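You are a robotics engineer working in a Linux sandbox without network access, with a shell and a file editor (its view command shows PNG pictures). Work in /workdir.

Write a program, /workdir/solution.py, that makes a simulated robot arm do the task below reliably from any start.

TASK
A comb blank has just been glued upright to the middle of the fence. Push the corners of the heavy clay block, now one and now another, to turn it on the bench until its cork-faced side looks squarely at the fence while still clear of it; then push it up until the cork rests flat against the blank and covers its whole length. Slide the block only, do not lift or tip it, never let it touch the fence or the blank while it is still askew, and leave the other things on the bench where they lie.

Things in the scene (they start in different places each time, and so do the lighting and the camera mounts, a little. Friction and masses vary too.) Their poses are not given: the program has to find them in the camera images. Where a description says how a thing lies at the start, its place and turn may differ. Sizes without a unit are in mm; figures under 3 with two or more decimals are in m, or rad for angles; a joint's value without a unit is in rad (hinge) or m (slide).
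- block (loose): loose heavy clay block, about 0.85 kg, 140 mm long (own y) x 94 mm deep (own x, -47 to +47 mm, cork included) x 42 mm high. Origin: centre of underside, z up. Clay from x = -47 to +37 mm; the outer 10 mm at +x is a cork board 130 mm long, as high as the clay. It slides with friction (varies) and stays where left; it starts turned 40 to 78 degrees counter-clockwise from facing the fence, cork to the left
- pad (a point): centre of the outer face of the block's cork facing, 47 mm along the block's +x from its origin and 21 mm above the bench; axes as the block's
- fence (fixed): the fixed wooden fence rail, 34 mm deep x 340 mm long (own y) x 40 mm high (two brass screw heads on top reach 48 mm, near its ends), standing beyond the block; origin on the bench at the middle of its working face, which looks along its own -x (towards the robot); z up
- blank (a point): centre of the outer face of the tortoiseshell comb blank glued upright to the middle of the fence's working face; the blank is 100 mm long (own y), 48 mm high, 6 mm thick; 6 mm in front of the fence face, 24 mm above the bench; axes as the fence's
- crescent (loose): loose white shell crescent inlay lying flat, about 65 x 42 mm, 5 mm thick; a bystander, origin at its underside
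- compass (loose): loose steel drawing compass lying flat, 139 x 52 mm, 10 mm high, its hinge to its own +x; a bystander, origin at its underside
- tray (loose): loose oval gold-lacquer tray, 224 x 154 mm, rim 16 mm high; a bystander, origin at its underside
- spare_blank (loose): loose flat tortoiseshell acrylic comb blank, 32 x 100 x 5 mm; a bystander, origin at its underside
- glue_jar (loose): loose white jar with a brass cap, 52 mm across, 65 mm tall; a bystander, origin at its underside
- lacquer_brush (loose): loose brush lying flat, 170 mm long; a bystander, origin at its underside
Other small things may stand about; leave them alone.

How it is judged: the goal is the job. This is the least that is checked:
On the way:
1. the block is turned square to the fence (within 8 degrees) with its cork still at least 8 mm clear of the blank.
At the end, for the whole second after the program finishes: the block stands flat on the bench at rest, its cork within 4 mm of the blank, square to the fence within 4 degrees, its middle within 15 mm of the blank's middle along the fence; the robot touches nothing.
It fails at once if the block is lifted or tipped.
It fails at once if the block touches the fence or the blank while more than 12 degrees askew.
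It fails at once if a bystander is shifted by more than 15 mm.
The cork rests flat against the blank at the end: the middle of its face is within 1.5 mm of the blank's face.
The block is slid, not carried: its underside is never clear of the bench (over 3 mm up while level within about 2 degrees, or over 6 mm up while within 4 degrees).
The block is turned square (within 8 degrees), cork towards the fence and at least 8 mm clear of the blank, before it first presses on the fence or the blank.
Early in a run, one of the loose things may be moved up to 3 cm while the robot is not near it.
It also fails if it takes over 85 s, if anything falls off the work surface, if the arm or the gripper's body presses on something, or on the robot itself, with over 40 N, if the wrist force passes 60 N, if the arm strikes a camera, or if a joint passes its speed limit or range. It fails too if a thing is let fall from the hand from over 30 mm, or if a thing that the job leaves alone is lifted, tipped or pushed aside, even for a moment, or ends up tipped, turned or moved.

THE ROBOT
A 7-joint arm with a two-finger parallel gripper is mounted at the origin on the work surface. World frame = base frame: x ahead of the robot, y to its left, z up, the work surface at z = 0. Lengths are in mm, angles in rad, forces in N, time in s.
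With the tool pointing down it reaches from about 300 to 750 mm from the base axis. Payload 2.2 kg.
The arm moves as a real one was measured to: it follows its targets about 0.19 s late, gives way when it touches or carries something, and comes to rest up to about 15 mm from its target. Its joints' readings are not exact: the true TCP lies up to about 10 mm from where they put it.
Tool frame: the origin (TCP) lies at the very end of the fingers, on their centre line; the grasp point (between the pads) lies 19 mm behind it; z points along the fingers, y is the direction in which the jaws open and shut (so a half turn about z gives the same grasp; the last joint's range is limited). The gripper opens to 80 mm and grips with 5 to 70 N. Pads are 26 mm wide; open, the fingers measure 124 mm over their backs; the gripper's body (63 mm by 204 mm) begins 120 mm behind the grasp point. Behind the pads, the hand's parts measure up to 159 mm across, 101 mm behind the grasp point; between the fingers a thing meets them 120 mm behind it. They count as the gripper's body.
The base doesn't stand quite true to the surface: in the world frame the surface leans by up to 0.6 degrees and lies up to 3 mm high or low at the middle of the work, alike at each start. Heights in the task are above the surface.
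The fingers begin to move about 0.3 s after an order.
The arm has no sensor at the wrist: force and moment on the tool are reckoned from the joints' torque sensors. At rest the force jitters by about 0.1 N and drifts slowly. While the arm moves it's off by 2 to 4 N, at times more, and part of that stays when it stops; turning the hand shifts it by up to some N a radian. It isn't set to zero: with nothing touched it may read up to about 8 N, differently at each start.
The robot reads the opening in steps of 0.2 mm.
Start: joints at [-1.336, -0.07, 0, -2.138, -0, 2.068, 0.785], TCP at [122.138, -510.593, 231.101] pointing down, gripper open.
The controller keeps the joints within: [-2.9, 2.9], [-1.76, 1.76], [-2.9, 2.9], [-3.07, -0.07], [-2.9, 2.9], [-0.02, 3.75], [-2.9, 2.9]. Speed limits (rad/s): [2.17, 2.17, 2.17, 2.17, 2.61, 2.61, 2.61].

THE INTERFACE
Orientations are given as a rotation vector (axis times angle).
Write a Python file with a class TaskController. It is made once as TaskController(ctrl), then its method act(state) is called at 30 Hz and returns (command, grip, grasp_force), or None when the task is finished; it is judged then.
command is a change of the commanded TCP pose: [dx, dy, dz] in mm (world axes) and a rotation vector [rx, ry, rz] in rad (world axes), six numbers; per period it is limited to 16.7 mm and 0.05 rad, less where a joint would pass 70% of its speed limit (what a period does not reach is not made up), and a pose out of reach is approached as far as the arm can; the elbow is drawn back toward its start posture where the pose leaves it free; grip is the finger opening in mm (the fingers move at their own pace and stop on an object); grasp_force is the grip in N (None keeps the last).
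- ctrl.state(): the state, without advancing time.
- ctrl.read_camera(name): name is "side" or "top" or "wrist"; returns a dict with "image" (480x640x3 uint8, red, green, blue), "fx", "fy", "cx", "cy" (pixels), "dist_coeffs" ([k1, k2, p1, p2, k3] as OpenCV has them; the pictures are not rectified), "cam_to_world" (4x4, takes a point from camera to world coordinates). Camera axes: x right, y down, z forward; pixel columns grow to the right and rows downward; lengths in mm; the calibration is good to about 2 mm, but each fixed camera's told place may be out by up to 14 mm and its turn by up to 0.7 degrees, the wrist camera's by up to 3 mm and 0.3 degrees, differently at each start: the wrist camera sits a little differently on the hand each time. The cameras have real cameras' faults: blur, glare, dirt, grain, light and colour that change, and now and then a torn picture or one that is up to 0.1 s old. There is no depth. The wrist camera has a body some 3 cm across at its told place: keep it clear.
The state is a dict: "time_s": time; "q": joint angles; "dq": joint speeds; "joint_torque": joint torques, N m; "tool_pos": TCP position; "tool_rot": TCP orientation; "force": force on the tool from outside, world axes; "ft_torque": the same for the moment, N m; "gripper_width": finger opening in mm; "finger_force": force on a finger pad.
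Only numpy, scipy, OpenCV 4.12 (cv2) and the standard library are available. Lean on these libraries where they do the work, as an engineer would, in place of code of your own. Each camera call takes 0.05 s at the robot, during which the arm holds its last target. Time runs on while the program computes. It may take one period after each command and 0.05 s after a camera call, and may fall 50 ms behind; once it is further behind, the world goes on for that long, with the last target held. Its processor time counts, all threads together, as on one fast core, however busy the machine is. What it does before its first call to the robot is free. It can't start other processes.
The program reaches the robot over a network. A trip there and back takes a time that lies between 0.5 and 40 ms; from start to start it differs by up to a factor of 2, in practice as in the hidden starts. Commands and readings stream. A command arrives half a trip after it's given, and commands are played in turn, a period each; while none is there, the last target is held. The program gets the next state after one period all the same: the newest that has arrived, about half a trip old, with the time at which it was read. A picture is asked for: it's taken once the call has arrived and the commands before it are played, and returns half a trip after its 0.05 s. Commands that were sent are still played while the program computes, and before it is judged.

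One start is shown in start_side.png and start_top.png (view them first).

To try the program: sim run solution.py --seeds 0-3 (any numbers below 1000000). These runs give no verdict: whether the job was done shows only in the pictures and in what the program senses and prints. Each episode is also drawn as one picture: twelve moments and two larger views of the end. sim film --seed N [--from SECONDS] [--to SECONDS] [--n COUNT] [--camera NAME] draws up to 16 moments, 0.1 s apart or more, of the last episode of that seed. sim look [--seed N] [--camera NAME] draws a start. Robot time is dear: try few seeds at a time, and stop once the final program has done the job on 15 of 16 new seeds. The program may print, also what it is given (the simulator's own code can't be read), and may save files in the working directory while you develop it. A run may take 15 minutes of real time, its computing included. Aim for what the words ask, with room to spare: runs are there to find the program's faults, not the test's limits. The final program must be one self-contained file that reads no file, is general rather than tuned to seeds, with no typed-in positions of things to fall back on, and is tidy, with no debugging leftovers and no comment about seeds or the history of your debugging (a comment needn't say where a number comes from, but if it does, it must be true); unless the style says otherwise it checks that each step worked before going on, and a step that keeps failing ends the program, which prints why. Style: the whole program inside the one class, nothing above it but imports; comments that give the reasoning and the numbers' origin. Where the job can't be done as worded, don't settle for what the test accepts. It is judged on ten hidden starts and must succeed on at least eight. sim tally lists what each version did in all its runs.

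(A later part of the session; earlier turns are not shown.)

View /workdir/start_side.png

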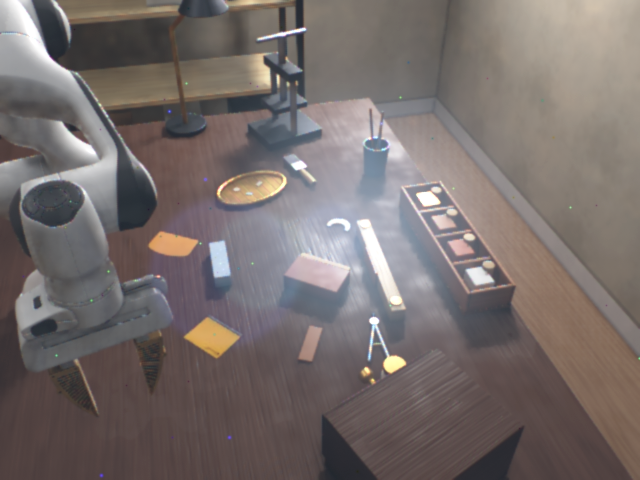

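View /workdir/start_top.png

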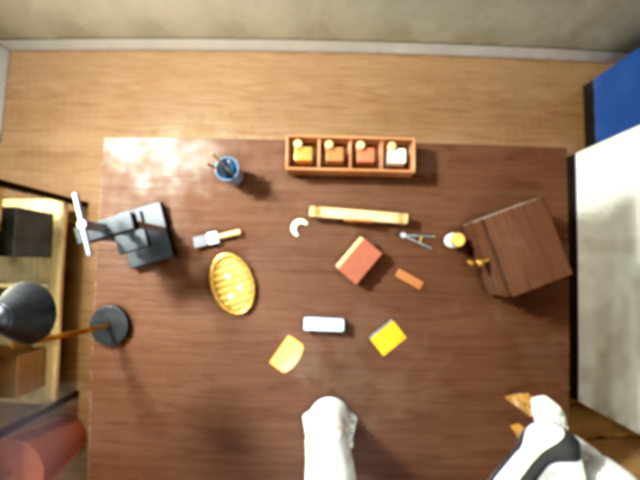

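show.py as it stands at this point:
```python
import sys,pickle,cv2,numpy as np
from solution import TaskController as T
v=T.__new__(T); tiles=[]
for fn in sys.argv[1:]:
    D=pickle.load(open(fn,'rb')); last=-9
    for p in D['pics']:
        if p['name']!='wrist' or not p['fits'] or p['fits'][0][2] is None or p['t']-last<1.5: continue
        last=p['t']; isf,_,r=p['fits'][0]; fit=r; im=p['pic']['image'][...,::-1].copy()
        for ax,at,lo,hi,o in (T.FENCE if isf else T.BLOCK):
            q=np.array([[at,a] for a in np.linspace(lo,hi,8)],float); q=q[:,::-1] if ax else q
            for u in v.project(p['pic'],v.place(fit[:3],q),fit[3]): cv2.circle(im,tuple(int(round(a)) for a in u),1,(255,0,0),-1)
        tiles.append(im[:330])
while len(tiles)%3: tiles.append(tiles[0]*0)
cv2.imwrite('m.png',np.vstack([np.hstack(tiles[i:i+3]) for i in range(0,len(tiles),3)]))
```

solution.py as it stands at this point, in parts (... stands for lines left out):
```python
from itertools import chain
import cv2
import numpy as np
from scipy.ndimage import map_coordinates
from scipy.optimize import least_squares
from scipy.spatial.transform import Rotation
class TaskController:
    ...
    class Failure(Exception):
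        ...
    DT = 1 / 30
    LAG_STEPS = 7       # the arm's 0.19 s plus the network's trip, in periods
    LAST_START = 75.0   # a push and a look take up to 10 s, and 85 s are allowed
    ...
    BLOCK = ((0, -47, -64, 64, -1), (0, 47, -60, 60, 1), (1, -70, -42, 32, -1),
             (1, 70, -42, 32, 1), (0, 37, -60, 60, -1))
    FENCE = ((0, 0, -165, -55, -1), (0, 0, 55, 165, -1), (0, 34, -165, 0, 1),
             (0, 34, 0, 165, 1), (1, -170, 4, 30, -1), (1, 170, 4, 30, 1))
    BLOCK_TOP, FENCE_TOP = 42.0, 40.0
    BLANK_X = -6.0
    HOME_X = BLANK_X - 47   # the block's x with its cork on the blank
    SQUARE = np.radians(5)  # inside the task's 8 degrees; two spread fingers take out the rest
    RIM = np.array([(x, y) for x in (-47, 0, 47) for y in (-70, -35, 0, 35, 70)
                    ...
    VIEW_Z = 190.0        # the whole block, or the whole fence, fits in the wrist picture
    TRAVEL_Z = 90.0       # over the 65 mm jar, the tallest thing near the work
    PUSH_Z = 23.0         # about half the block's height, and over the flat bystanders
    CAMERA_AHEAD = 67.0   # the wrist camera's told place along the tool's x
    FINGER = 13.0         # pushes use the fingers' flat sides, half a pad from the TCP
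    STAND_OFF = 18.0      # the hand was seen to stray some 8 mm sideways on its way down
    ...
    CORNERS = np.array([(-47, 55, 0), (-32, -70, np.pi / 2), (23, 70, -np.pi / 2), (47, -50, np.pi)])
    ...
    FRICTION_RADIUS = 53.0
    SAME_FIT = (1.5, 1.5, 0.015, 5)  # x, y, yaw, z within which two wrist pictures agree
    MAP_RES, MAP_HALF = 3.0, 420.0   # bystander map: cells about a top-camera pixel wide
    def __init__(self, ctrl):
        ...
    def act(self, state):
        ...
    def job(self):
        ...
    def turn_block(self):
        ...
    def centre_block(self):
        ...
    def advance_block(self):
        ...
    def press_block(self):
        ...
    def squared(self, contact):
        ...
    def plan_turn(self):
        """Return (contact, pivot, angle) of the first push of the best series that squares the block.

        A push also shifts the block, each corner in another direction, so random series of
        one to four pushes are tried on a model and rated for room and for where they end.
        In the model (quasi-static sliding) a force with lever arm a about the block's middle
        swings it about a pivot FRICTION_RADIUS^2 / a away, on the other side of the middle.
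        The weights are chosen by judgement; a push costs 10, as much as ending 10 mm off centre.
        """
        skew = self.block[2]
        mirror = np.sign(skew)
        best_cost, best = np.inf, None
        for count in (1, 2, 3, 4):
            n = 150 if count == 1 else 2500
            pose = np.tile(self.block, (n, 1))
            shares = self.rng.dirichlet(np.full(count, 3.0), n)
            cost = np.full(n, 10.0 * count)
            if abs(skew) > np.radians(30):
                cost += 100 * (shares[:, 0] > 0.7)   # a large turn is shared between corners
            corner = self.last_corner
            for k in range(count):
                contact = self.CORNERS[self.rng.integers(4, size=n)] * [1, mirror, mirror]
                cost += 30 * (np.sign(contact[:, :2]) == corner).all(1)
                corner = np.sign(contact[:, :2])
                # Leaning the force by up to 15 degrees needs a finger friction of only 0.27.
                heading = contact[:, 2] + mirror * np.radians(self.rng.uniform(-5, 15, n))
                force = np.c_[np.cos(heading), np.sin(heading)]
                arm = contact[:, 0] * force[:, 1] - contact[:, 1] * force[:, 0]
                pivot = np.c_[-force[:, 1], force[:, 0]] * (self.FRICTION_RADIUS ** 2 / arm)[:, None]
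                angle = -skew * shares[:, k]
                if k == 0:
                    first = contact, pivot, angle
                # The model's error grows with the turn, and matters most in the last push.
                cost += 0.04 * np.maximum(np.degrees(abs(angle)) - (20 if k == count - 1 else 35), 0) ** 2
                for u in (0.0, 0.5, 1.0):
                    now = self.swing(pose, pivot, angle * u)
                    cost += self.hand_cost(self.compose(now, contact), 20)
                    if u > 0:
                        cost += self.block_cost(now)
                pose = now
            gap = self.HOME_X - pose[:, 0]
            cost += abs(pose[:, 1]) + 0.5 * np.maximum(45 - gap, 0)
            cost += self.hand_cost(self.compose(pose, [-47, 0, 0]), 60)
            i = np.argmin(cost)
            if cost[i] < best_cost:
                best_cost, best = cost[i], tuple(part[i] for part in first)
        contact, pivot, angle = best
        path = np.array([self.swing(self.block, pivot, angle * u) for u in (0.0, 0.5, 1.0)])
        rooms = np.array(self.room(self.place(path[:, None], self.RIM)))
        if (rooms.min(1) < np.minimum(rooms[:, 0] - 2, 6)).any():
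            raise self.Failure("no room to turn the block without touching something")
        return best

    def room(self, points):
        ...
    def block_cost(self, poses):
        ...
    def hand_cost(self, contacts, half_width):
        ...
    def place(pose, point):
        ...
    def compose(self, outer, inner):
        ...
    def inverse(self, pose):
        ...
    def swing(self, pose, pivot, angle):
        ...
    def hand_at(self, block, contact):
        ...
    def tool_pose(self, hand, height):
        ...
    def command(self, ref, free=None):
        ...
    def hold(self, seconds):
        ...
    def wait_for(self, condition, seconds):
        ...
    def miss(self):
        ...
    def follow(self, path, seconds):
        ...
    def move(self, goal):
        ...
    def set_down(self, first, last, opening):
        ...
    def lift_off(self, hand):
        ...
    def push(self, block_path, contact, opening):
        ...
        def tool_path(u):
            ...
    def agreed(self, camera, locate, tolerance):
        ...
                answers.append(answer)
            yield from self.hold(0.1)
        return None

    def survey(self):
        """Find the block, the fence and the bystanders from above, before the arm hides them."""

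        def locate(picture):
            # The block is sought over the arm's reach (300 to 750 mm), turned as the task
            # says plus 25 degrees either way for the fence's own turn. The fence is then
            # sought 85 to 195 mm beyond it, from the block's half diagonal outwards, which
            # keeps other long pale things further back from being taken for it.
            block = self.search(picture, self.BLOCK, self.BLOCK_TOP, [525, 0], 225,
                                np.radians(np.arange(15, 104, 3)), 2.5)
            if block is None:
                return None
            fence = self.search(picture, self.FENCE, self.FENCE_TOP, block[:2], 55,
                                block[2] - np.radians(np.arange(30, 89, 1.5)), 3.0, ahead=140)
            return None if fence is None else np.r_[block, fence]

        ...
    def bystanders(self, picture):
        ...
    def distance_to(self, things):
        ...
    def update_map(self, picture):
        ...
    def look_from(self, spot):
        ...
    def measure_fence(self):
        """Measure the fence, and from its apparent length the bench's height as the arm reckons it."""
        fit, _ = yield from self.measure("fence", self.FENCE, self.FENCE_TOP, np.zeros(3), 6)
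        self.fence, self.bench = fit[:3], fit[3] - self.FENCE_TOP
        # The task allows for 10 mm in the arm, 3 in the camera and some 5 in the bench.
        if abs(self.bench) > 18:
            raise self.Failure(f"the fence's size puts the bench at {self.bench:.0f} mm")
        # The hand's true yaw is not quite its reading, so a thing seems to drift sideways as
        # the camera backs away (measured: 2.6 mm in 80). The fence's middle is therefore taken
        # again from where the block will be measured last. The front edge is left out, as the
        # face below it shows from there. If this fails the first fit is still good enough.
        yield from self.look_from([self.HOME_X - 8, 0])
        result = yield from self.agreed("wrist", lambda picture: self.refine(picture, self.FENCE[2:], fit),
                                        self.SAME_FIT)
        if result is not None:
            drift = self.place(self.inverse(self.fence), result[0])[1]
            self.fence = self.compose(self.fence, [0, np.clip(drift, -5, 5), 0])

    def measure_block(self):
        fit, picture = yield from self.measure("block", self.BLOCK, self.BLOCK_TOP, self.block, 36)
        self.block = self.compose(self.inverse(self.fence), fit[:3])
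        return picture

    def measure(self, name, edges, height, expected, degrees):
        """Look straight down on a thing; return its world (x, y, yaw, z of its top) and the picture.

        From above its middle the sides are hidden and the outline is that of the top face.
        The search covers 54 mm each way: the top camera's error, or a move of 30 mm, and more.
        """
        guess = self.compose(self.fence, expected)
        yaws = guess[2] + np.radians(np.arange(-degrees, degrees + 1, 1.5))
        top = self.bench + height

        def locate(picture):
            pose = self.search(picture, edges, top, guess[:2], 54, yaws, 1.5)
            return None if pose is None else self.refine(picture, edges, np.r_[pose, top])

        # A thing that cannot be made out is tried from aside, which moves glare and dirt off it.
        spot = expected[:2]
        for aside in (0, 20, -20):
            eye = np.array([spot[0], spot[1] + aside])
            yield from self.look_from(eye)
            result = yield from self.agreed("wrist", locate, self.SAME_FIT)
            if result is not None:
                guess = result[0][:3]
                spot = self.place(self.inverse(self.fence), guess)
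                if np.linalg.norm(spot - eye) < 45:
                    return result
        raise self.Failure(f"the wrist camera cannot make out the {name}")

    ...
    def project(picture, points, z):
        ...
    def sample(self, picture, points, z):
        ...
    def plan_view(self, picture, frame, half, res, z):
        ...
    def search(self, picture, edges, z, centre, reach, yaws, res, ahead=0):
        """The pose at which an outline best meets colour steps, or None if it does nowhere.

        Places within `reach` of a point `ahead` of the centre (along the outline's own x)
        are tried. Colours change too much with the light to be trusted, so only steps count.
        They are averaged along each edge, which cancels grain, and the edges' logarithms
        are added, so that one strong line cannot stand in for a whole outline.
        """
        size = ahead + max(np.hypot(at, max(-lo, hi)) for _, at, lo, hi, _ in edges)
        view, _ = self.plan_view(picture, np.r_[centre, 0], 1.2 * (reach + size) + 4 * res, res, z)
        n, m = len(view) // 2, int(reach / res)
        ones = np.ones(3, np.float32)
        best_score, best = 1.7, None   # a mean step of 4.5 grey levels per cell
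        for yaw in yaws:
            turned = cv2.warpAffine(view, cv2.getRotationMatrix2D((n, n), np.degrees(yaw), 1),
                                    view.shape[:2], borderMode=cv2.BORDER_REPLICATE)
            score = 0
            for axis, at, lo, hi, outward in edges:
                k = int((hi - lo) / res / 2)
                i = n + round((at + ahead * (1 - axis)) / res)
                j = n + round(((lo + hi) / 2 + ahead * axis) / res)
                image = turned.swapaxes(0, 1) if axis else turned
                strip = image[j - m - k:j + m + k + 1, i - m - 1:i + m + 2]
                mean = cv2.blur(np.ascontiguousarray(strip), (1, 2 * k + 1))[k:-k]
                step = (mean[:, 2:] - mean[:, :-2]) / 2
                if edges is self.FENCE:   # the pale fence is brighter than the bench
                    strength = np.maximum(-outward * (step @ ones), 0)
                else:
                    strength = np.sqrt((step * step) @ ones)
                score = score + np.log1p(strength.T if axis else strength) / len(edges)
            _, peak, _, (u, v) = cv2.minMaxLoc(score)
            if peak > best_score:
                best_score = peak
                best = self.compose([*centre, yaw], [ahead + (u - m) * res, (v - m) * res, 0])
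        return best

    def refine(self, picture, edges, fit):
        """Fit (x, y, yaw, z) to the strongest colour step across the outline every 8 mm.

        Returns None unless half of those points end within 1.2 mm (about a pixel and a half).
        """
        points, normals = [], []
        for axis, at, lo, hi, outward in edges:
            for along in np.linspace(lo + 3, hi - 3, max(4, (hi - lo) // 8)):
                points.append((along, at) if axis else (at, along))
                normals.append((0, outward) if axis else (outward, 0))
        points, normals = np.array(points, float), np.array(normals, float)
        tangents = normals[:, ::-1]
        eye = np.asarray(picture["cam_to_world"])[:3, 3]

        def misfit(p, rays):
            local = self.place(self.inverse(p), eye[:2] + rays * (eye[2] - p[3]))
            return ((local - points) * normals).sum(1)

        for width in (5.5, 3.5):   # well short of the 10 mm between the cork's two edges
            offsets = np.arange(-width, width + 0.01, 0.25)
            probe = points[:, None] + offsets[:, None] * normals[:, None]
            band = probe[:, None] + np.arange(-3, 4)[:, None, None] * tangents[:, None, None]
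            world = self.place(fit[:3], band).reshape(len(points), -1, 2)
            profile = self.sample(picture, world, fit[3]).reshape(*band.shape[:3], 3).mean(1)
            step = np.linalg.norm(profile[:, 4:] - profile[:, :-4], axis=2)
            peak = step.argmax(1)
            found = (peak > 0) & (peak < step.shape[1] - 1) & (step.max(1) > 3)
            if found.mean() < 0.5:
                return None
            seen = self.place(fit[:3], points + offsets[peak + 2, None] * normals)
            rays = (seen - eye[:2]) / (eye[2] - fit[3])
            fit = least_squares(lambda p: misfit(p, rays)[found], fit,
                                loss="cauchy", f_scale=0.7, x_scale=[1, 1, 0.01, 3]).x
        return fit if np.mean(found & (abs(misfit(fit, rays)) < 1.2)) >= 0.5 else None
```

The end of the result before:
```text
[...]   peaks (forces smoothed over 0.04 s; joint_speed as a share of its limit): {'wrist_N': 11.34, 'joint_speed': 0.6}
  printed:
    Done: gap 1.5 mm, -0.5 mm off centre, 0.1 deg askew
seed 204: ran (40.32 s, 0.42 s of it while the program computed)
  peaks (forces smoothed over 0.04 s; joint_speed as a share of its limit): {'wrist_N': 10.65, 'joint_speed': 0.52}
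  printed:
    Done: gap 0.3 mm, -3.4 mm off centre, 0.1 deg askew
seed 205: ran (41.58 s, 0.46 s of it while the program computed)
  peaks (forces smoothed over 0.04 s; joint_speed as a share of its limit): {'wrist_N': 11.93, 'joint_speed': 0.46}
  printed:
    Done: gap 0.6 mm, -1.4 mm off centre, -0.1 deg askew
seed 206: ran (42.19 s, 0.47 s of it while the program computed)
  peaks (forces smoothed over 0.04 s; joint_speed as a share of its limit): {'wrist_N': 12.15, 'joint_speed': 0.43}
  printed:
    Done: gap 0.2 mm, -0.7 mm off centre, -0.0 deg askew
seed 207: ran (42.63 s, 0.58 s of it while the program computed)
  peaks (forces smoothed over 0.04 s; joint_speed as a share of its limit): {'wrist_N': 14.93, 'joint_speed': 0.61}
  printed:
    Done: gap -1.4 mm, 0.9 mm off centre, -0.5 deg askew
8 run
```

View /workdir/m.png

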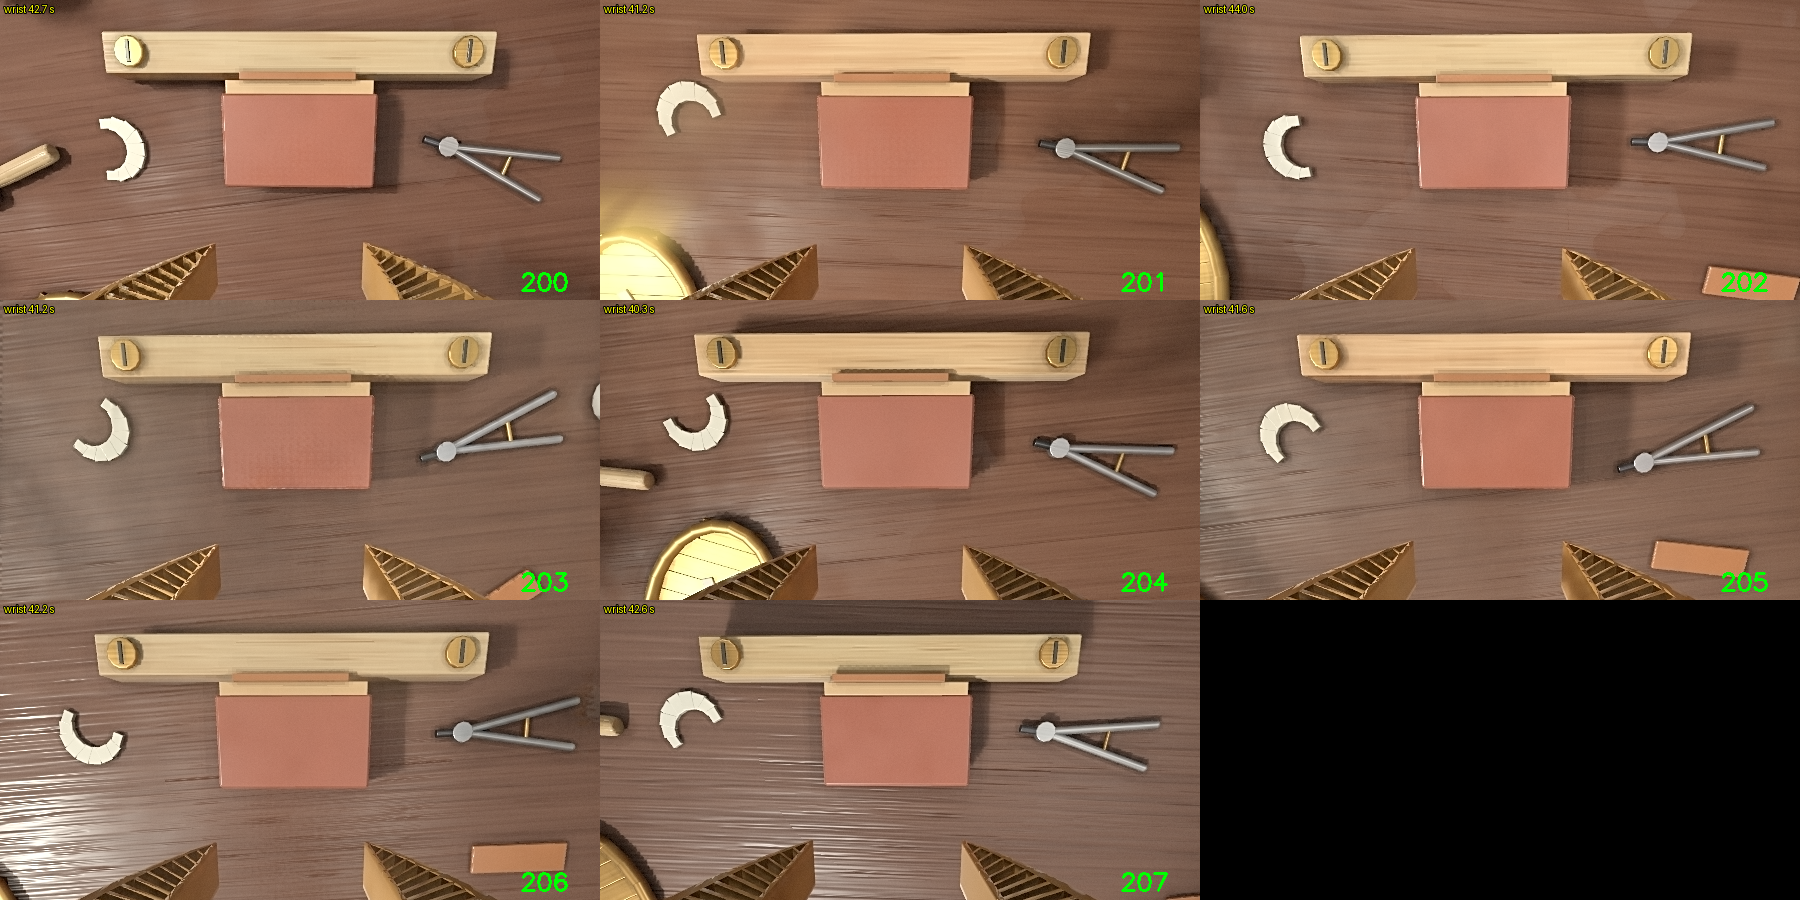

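```bash
cd /workdir; mv d/* old2/; cat solution.py wrap.py > dev.py; sim run dev.py --seeds 203,207 | grep -v drawn; python3 show.py d/r*
```

View /workdir/m.png

```text
seed 203: ran (41.27 s, 0.61 s of it while the program computed)
  peaks (forces smoothed over 0.04 s; joint_speed as a share of its limit): {'wrist_N': 11.34, 'joint_speed': 0.6}
  printed:
    6.6 fence [714.5 -38.4  -6. ] -> [719.6 -69.   -5.4] bench -7.6 [32.4, 32.4, 31.9, 31.8]
    8.1 block [-146.   21.   57.] -> [-145.9   27.3   56.7] [27.5, 27.6]
       turn [-47.  55.   0.] [ -0.9 -51.8] -37.3
    16.1 block [-119.5   47.3   19.4] -> [-121.7   45.9   18.6] [28.5, 28.2]
       turn [ 23.  70. -90.] [-143.     6.9] -18.6
    24.8 block [-116.4   -0.1    0. ] -> [-120.2    1.8   -1.1] [28.2, 28.5]
       advance
    32.0 block [-68.   0.   0.] -> [-65.9  -0.5  -0.6] [28.8, 28.9]
       press
    39.9 block [-53.   -0.1   0. ] -> [-54.5  -0.5   0.1] [28.1, 27.4]
    Done: gap 1.5 mm, -0.5 mm off centre, 0.1 deg askew
    /workdir/d/r000_11245.pk
seed 207: ran (42.16 s, 0.38 s of it while the program computed)
  peaks (forces smoothed over 0.04 s; joint_speed as a share of its limit): {'wrist_N': 13.27, 'joint_speed': 0.61}
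  printed:
    6.4 fence [662.2  49.3   3. ] -> [681.   39.    2.5] bench 5.8 [46.1, 45.4, 45.5, 45.6]
    7.8 block [-128.    0.   51.] -> [-129.5    8.7   50.6] [31.1, 31.1]
       turn [-32. -70.  90.] [76.6  5.1] -31.9
    16.2 block [-155.8   41.7   18.7] -> [-156.3   40.3   16.5] [32.3, 32.2]
       turn [ 23.  70. -90.] [-140.5    6. ] -16.5
    24.9 block [-152.3    0.2    0. ] -> [-156.4    1.5    0.4] [33.4, 33.7]
       advance
    32.7 block [-68.   0.   0.] -> [-63.5   0.2  -0.9] [34.3, 33.5]
       press
    40.8 block [-53.    0.9   0. ] -> [-51.4   0.5  -0.4] [32.7, 33.3]
    Done: gap -1.6 mm, 0.5 mm off centre, -0.4 deg askew
    /workdir/d/r001_11246.pk
2 run
```

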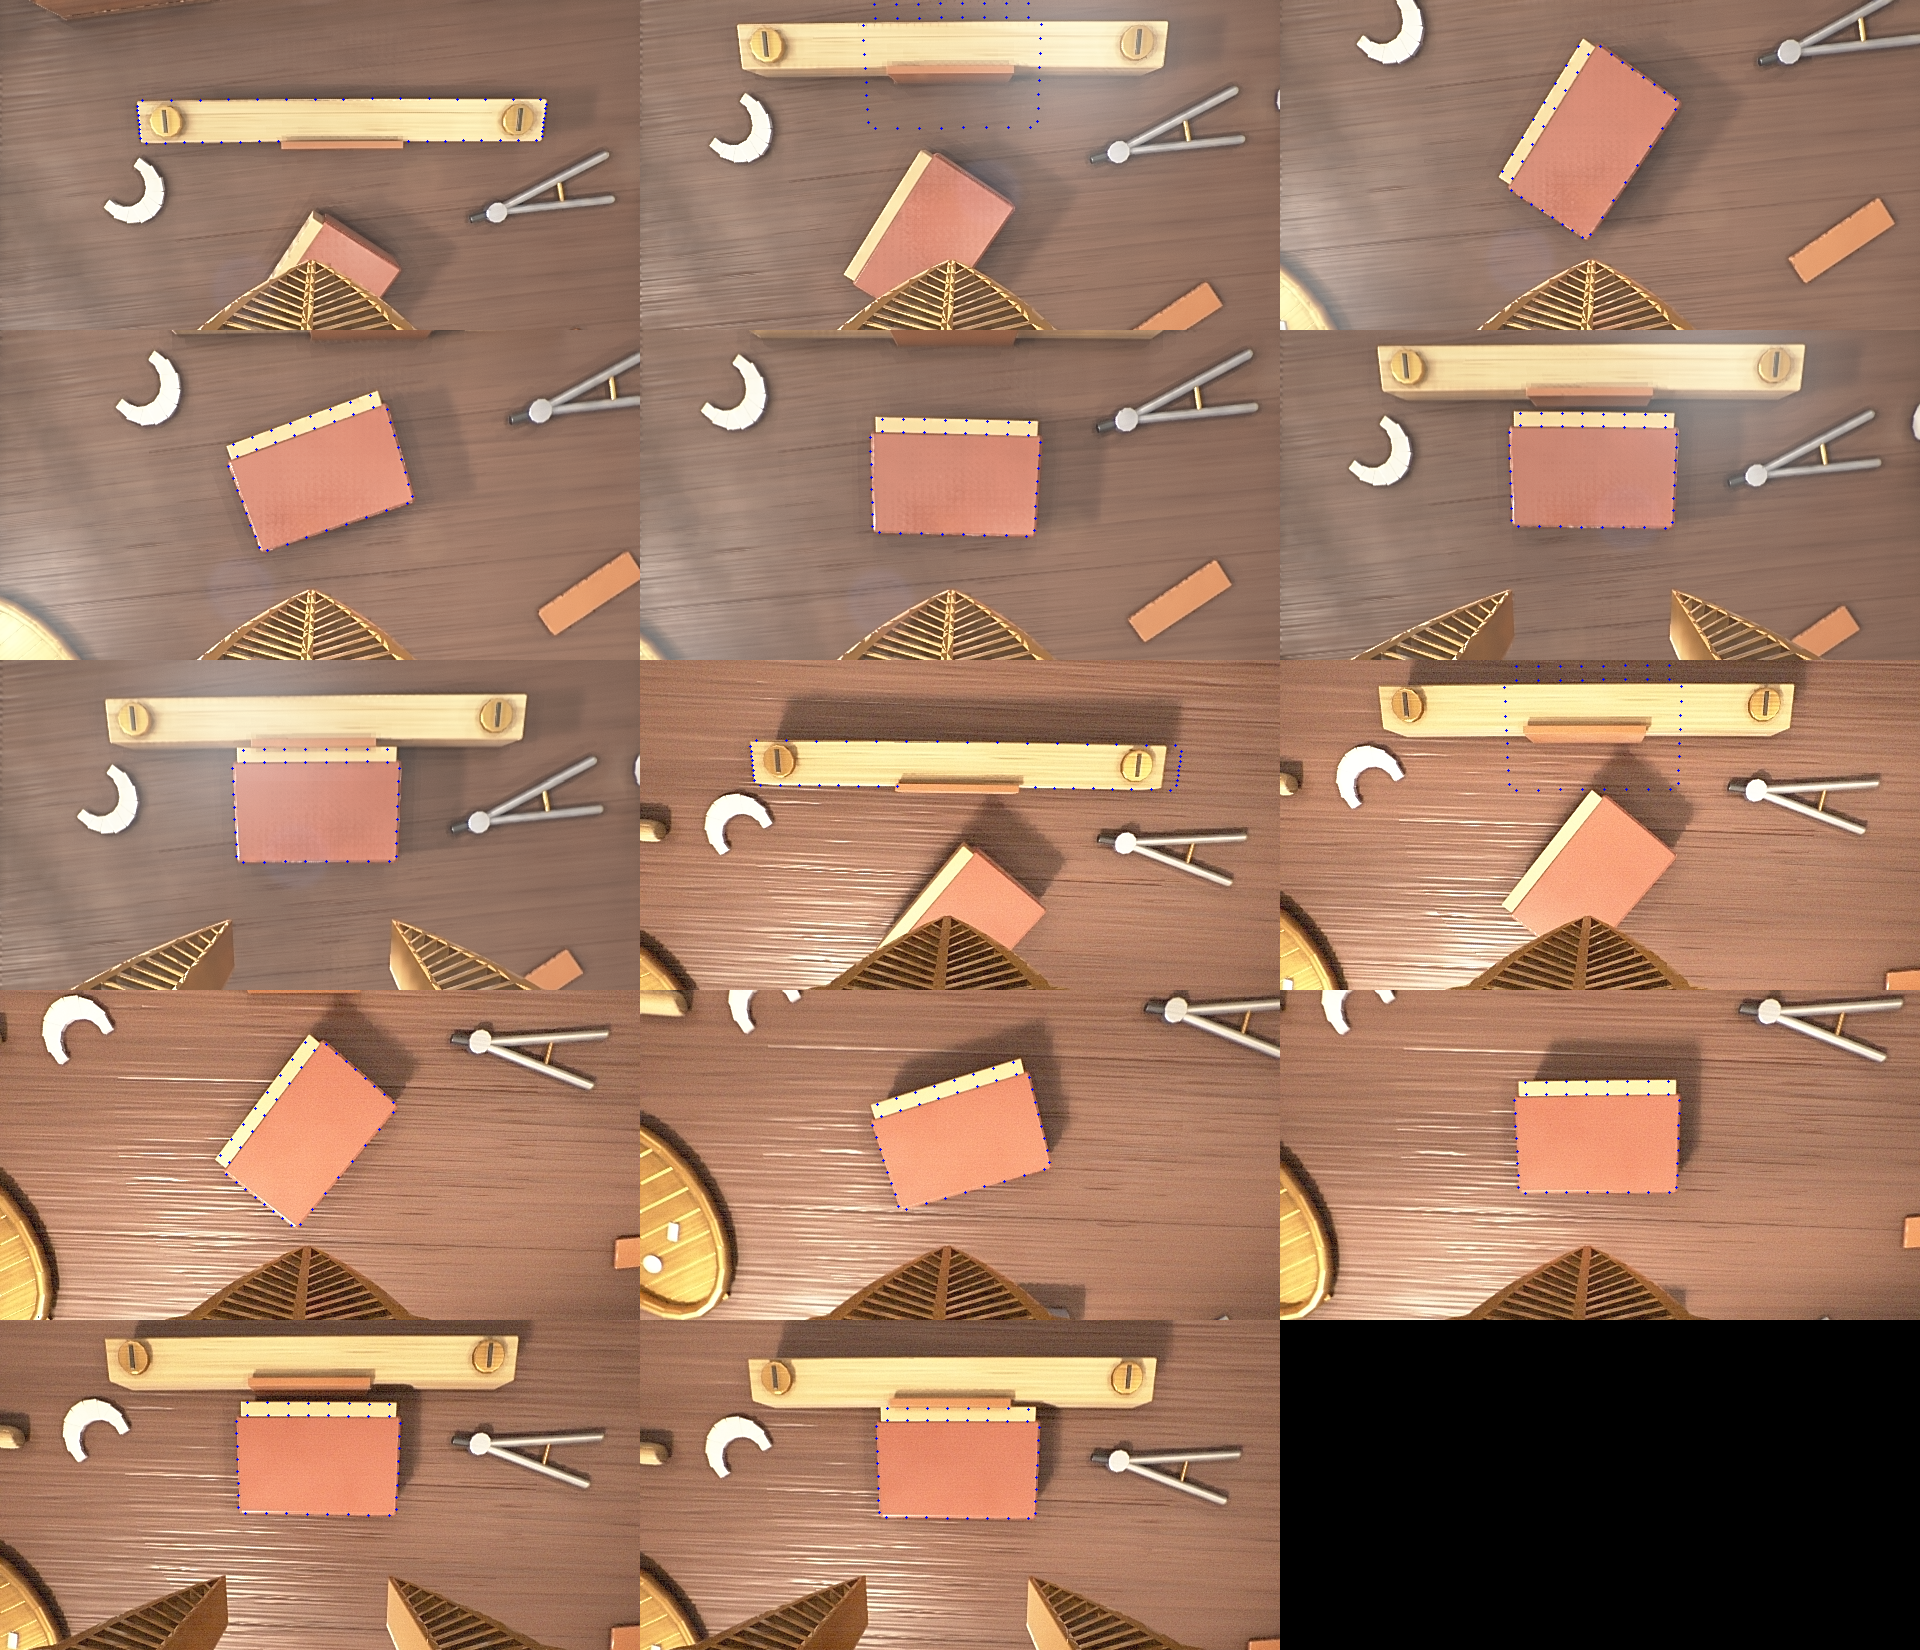

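```bash
cd /workdir; python3 - <<'E'
s=open('solution.py').read()
def rep(a,b):
    global s
    assert s.count(a)==1,a
    s=s.replace(a,b)
rep("""            block = self.search(picture, self.BLOCK, self.BLOCK_TOP, [525, 0], 225,
                                np.radians(np.arange(15, 104, 3)), 2.5)
""","""            _, block = self.search(picture, self.BLOCK, self.BLOCK_TOP, [525, 0], 225,
                                   np.radians(np.arange(15, 104, 3)), 2.5)
""")
rep("""            fence = self.search(picture, self.FENCE, self.FENCE_TOP, block[:2], 55,
                                block[2]""","""            _, fence = self.search(picture, self.FENCE, self.FENCE_TOP, block[:2], 55,
                                   block[2]""")
rep("""        fit, _ = yield from self.measure("fence", self.FENCE, self.FENCE_TOP, np.zeros(3), 6)
        self.fence, self.bench = fit[:3], fit[3] - self.FENCE_TOP
        # The task allows for 10 mm in the arm, 3 in the camera and some 5 in the bench.
        if abs(self.bench) > 18:
            raise self.Failure(f"the fence's size puts the bench at {self.bench:.0f} mm")
""","""        # The task allows for 10 mm in the arm, 3 in the camera and 3 in the bench, and each mm
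        # of height changes the apparent length by 1 mm, so heights have to be searched too.
        tops = self.FENCE_TOP + np.arange(-16, 17, 4)
        fit, _ = yield from self.measure("fence", self.FENCE, tops, np.zeros(3), 6)
        self.fence, self.bench = fit[:3], fit[3] - self.FENCE_TOP
""")
rep("The fence's middle is therefore taken","The fence's place is therefore taken")
rep("""            drift = self.place(self.inverse(self.fence), result[0])[1]
            self.fence = self.compose(self.fence, [0, np.clip(drift, -5, 5), 0])
""","""            self.fence = np.r_[result[0][:2], self.fence[2]]
""")
rep("""        fit, picture = yield from self.measure("block", self.BLOCK, self.BLOCK_TOP, self.block, 36)
""","""        tops = [self.bench + self.BLOCK_TOP]
        fit, picture = yield from self.measure("block", self.BLOCK, tops, self.block, 36)
""")
rep("def measure(self, name, edges, height, expected, degrees)","def measure(self, name, edges, tops, expected, degrees)")
rep("""        top = self.bench + height

        def locate(picture):
            pose = self.search(picture, edges, top, guess[:2], 54, yaws, 1.5)
""","""
        def locate(picture):
            matches = [(*self.search(picture, edges, top, guess[:2], 54, yaws, 1.5), top) for top in tops]
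            _, pose, top = max(matches, key=lambda match: match[0])
""")
rep('"""The pose at which an outline best meets colour steps, or None if it does nowhere.','"""(score, pose) of an outline where it best meets colour steps; pose None if nowhere.')
rep("""        return best

    def refine""","""        return best_score, best

    def refine""")
rep("""        Returns None unless half of those points end within 1.2 mm (about a pixel and a half).
        \"\"\"
        points, normals = [], []
        for axis, at, lo, hi, outward in edges:
            for along in np.linspace(lo + 3, hi - 3, max(4, (hi - lo) // 8)):
""","""        Returns None unless half of those points end within 1.2 mm (about a pixel and a half).
        For the fence that must hold on every edge, as only its two short ends fix its middle;
        the block has bevelled edges that blur in some lights, and one edge to spare.
        \"\"\"
        points, normals, owners = [], [], []
        for index, (axis, at, lo, hi, outward) in enumerate(edges):
            for along in np.linspace(lo + 3, hi - 3, max(4, (hi - lo) // 8)):
                owners.append(index)
""")
rep("""        return fit if np.mean(found & (abs(misfit(fit, rays)) < 1.2)) >= 0.5 else None
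""","""        good = found & (abs(misfit(fit, rays)) < 1.2)
        share = good.mean() if edges is self.BLOCK else min(np.bincount(owners, good) / np.bincount(owners))
        return fit if share >= 0.5 else None
""")
open('solution.py','w').write(s)
E
cat > t6.py <<'E'
import pickle,cv2,numpy as np,glob,time
from solution import TaskController as T
np.set_printoptions(precision=1,suppress=True)
cv2.setNumThreads(1)
v=T.__new__(T); rng=np.random.default_rng(0)
def spoil(pic,k):
    im=pic['image'].astype(np.float32)
    if k==1: im=im*1.5+rng.normal(0,8,im.shape)
    if k==2: im=cv2.GaussianBlur(im,(0,0),1.5)*0.3+rng.normal(0,4,im.shape)
    return dict(pic,image=np.clip(im,0,255).astype(np.uint8))
for fn in sorted(glob.glob('d/r*')+glob.glob('old*/r*')):
    D=pickle.load(open(fn,'rb')); f=D['fence']; ps=[p for p in D['pics'] if p['name']=='wrist']; out=[]
    for k in range(3):
        pic=spoil(ps[1]['pic'],k); g=f+rng.uniform(-1,1,3)*[25,25,.04]; t=time.time()
        _,pose,top=max([(*v.search(pic,T.FENCE,z,g[:2],54,g[2]+np.radians(np.arange(-6,7,1.5)),1.5),z) for z in 40+np.arange(-16,17,4)],key=lambda m:m[0])
        r=None if pose is None else v.refine(pic,T.FENCE,np.r_[pose,top]); dt=time.time()-t
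        rel=lambda r:None if r is None else np.r_[v.compose(v.inverse(f),r[:3])*[1,1,57.3],r[3]]
        out.append(rel(r))
        if k==0: r0=r; h=[rel(v.refine(p['pic'],T.FENCE[2:],r0)) for p in (ps[-3:-2] if fn[0]=='o' else ps[2:3])]
    bad=[0,0,0];err=[0,0,0];n=0
    for p in ps:
        if p['fits'] and not p['fits'][0][0] and p['t']>6.9 and p['fits'][0][2] is not None:
            b=p['fits'][0][2]; b=b[0] if isinstance(b,tuple) else b; n+=1
            if n%2: continue
            for k in (1,2):
                pic=spoil(p['pic'],k); _,pose=v.search(pic,T.BLOCK,r0[3]+2,b[:2]+rng.uniform(-30,30,2),54,b[2]+.1+np.radians(np.arange(-36,37,1.5)),1.5)
                r=None if pose is None else v.refine(pic,T.BLOCK,np.r_[pose,r0[3]+2])
                if r is None: bad[k]+=1
                else: err[k]=max(err[k],round(float(np.linalg.norm((r-b)[:3]*[1,1,70])),1))
    print(fn[-14:],round(dt,2),*out,'| halt',*h,'| block',n//2,bad[1:],err[1:])
E
python3 t6.py
```

```text
/r000_11245.pk 0.48 [ 0.  -1.7  0.  32.4] [-0.  -1.8  0.  32.8] [-0.1 -1.7  0.  32.3] | halt [-1.1  0.   0.2 31.8] | block 5 [0, 0] [0.4, 0.5]
/r001_11246.pk 0.6 [ 1.4  5.   0.1 34.4] None [ 1.4  5.1  0.1 34.3] | halt [ 1.5  6.1  0.2 34. ] | block 5 [0, 0] [1.0, 0.6]
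d/r001_4798.pk 0.76 [-0.  -0.  -0.  34.5] [-0.1  0.  -0.  35. ] [ 0.  -0.   0.  34.6] | halt [-1.4  2.2  0.3 33.9] | block 4 [0, 0] [1.1, 0.6]
d/r002_4797.pk 0.55 [-0.  -0.  -0.  35.9] None [-0.1  0.   0.  35.7] | halt [-0.6  2.5  0.3 35.7] | block 6 [0, 0] [0.6, 0.8]
/r000_13500.pk 0.48 [ 0.5  1.   0.1 33.5] [ 0.5  0.9  0.  34. ] [ 0.5  0.9  0.1 33.8] | halt [-0.2  2.6  0.3 34. ] | block 8 [0, 0] [0.2, 0.4]
2/r000_7635.pk 0.44 [ 0.  -0.  -0.  34.8] [ 0.  -0.  -0.  35.1] [-0.1  0.   0.  34.8] | halt [-1.   2.1  0.5 34.3] | block 4 [0, 0] [1.1, 0.7]
/r001_13498.pk 0.65 [ 0.4  0.5  0.  33. ] [ 0.5  0.5  0.  33.3] [ 0.3  0.5  0.  33.1] | halt [-0.2  2.7  0.4 33. ] | block 7 [0, 0] [0.5, 0.5]
2/r001_7636.pk 0.31 [ 0.  -0.   0.  32.8] [-0.  -0.1 -0.  33.2] [-0.  -0.1 -0.  32.9] | halt [-0.3  1.6  0.3 33.1] | block 4 [0, 0] [1.0, 0.7]
2/r002_7632.pk 0.58 [-0.  -0.1  0.  34.9] [-0.  -0.1  0.  35.3] [-0.  -0.   0.  34.9] | halt [-0.8  2.5  0.4 34.9] | block 4 [0, 0] [1.1, 0.5]
2/r003_7642.pk 0.57 [-0.  -0.  -0.  35.7] [ 0.  -0.   0.  35.8] [ 0.   0.1  0.  35.5] | halt [-0.7  1.7  0.3 36.1] | block 4 [0, 0] [0.3, 0.4]
```

```bash
cd /workdir; python3 - <<'E'
s=open('solution.py').read()
def rep(a,b):
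    global s
    assert s.count(a)==1,a
    s=s.replace(a,b)
rep("""        share = good.mean() if edges is self.BLOCK else min(np.bincount(owners, good) / np.bincount(owners))
        return fit if share >= 0.5 else None
""","""        needed = [good] if edges is self.BLOCK else [good, good[normals[:, 1] > 0], good[normals[:, 1] < 0]]
        return fit if min(part.mean() for part in needed) >= 0.5 else None
""")
rep("""        For the fence that must hold on every edge, as only its two short ends fix its middle;
        the block has bevelled edges that blur in some lights, and one edge to spare.
""","""        For the fence that must also hold at each short end, as those few points fix its middle.
""")
rep("points, normals, owners = [], [], []","points, normals = [], []")
rep("for index, (axis, at, lo, hi, outward) in enumerate(edges):","for axis, at, lo, hi, outward in edges:")
rep("                owners.append(index)\n","")
open('solution.py','w').write(s)
E
python3 t6.py | cut -c1-130; sed -n 1,135p solution.py; python3 -m pyflakes solution.py 2>/dev/null; awk 'length>110' solution.py
```

```text
/r000_11245.pk 0.32 [ 0.  -1.7  0.  32.4] [-0.  -1.8  0.  32.8] [-0.1 -1.7  0.  32.3] | halt [-1.1  0.   0.2 31.8] | block 5 [0, 0
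/r001_11246.pk 0.58 [ 1.4  5.   0.1 34.4] [ 1.6  5.   0.  34.5] [ 1.4  5.1  0.1 34.3] | halt [ 1.5  6.1  0.2 34. ] | block 5 [0, 0
d/r001_4798.pk 0.76 [-0.  -0.  -0.  34.5] [-0.1  0.  -0.  35. ] [ 0.  -0.   0.  34.6] | halt [-1.4  2.2  0.3 33.9] | block 4 [0, 0
d/r002_4797.pk 0.37 [-0.  -0.  -0.  35.9] None [-0.1  0.   0.  35.7] | halt [-0.6  2.5  0.3 35.7] | block 6 [0, 0] [0.6, 0.8]
/r000_13500.pk 0.41 [ 0.5  1.   0.1 33.5] [ 0.5  0.9  0.  34. ] [ 0.5  0.9  0.1 33.8] | halt [-0.2  2.6  0.3 34. ] | block 8 [0, 0
2/r000_7635.pk 0.59 [ 0.  -0.  -0.  34.8] [ 0.  -0.  -0.  35.1] [-0.1  0.   0.  34.8] | halt [-1.   2.1  0.5 34.3] | block 4 [0, 0
/r001_13498.pk 0.61 [ 0.4  0.5  0.  33. ] [ 0.5  0.5  0.  33.3] [ 0.3  0.5  0.  33.1] | halt [-0.2  2.7  0.4 33. ] | block 7 [0, 0
2/r001_7636.pk 0.51 [ 0.  -0.   0.  32.8] [-0.  -0.1 -0.  33.2] [-0.  -0.1 -0.  32.9] | halt [-0.3  1.6  0.3 33.1] | block 4 [0, 0
2/r002_7632.pk 0.67 [-0.  -0.1  0.  34.9] [-0.  -0.1  0.  35.3] [-0.  -0.   0.  34.9] | halt [-0.8  2.5  0.4 34.9] | block 4 [0, 0
2/r003_7642.pk 0.53 [-0.  -0.  -0.  35.7] [ 0.  -0.   0.  35.8] [ 0.   0.1  0.  35.5] | halt [-0.7  1.7  0.3 36.1] | block 4 [0, 0
from itertools import chain

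import cv2
import numpy as np
from scipy.ndimage import map_coordinates
from scipy.optimize import least_squares
from scipy.spatial.transform import Rotation


class TaskController:
    """Turn the block by its corners, centre it, and press its cork on the blank.

    The top camera finds the things roughly. The wrist camera then measures the
    fence, and the block after every push, always from the same height and hand
    yaw, so that most of the arm's and the camera's errors cancel between the
    two. Each push is chosen afresh from the last measurement.

    Plane poses are (x, y, yaw) in mm and rad. self.fence is in the world frame;
    the block, the hand's paths and the bystander map are in the fence's frame
    (x into the fence, y along it). Steps are generators of commands.
    """

    class Failure(Exception):
        """A step that cannot be made to work; the message says why."""

    DT = 1 / 30
    LAG_STEPS = 7       # the arm's 0.19 s plus the network's trip, in periods
    LAST_START = 75.0   # a push and a look take up to 10 s, and 85 s are allowed

    # Edges of the top faces, from the task's sizes and stopping short of the corners:
    # (axis of the normal, place on that axis, from, to, sign towards the outside).
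    # The block's last edge is the cork/clay seam; the fence's front skips the blank.
    BLOCK = ((0, -47, -64, 64, -1), (0, 47, -60, 60, 1), (1, -70, -42, 32, -1),
             (1, 70, -42, 32, 1), (0, 37, -60, 60, -1))
    FENCE = ((0, 0, -165, -55, -1), (0, 0, 55, 165, -1), (0, 34, -165, 0, 1),
             (0, 34, 0, 165, 1), (1, -170, 4, 30, -1), (1, 170, 4, 30, 1))
    BLOCK_TOP, FENCE_TOP = 42.0, 40.0
    BLANK_X = -6.0
    HOME_X = BLANK_X - 47   # the block's x with its cork on the blank
    SQUARE = np.radians(5)  # inside the task's 8 degrees; two spread fingers take out the rest
    RIM = np.array([(x, y) for x in (-47, 0, 47) for y in (-70, -35, 0, 35, 70)
                    if x != 0 or abs(y) == 70], float)

    VIEW_Z = 190.0        # the whole block, or the whole fence, fits in the wrist picture
    TRAVEL_Z = 90.0       # over the 65 mm jar, the tallest thing near the work
    PUSH_Z = 23.0         # about half the block's height, and over the flat bystanders
    CAMERA_AHEAD = 67.0   # the wrist camera's told place along the tool's x
    FINGER = 13.0         # pushes use the fingers' flat sides, half a pad from the TCP
    STAND_OFF = 18.0      # the hand was seen to stray some 8 mm sideways on its way down

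    # Contacts (x, y, inward normal) that turn the block clockwise, one per corner,
    # about 15 mm in from the face's end so that the fingers stay on it.
    # Their mirror images in y turn it back after an overshoot.
    CORNERS = np.array([(-47, 55, 0), (-32, -70, np.pi / 2), (23, 70, -np.pi / 2), (47, -50, np.pi)])
    # Friction moment over friction force for the sliding block, fitted to trial pushes.
    FRICTION_RADIUS = 53.0

    SAME_FIT = (1.5, 1.5, 0.015, 5)  # x, y, yaw, z within which two wrist pictures agree
    MAP_RES, MAP_HALF = 3.0, 420.0   # bystander map: cells about a top-camera pixel wide

    def __init__(self, ctrl):
        cv2.setNumThreads(1)
        self.ctrl = ctrl
        self.state = ctrl.state()
        self.sent_pos = np.array(self.state["tool_pos"], float)
        self.sent_rot = Rotation.from_rotvec(self.state["tool_rot"])
        axis = self.sent_rot.apply([1, 0, 0])
        self.ref = np.r_[self.sent_pos, np.arctan2(axis[1], axis[0])]   # x, y, z, yaw; tool down
        self.history = [self.ref] * self.LAG_STEPS
        self.trim = np.zeros(6)
        self.opening = 0.0
        self.bench = 0.0
        self.fence = self.block = self.clearance = self.glare = None
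        self.last_corner = np.zeros(2)
        self.rng = np.random.default_rng(0)
        self.steps = self.job()

    def act(self, state):
        self.state = state
        try:
            return next(self.steps, None)
        except self.Failure as why:
            print(f"Stopped at {state['time_s']:.1f} s: {why}")
            return None

    # ---------------------------------------------------------------- the job

    def job(self):
        yield from self.survey()
        yield from self.measure_fence()
        picture = yield from self.measure_block()
        self.update_map(picture)
        pressed, idle = False, 0
        while True:
            before = x, y, skew = self.block
            gap = self.HOME_X - x
            found = f"gap {gap:.1f} mm, {y:.1f} mm off centre, {np.degrees(skew):.1f} deg askew"
            # Contact is known by feel; the picture, good to about 1 mm, has to agree.
            # The cork overhangs the blank by 15 mm each side, so 10 mm off still covers it.
            if pressed and abs(gap) < 2.5 and abs(y) < 10 and abs(skew) < np.radians(2):
                print(f"Done: {found}")
                return
            if idle >= 3:
                raise self.Failure(f"three pushes running did not move the block ({found})")
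            if self.state["time_s"] > self.LAST_START:
                raise self.Failure(f"no time for another push ({found})")
            pressed = False
            # Two spread fingers can steer the block sideways by a fifth of the way
            # it still has to go; within 22 mm it counts as at its halt before the blank.
            if abs(skew) > self.SQUARE:
                yield from self.turn_block()
            elif abs(self.squared([-47, 0, 0])[1]) > 6 + 0.2 * max(gap - 22, 0):
                yield from self.centre_block()
            elif gap > 22:
                yield from self.advance_block()
            else:
                pressed = yield from self.press_block()
            yield from self.measure_block()
            moved = np.linalg.norm((self.block - before) * [1, 1, 70])
            idle = idle + 1 if moved < 2 else 0

    def turn_block(self):
        """Push one corner, the shut fingers riding along the arc the block is expected to take."""
        contact, pivot, angle = self.plan_turn()
        self.last_corner = np.sign(contact[:2])
        start = self.block
        yield from self.push(lambda u: self.swing(start, pivot, angle * u), contact, 0.0)

    def centre_block(self):
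        """Slide the block along the fence; a 42 mm opening keeps both fingers on the clay."""
        side = np.sign(self.squared([-47, 0, 0])[1])
        contact = np.array([0, 70 * side, -side * np.pi / 2])
        start = self.squared(contact)
        yield from self.push(lambda u: start * [1, 1 - u, 0], contact, 42.0)
```

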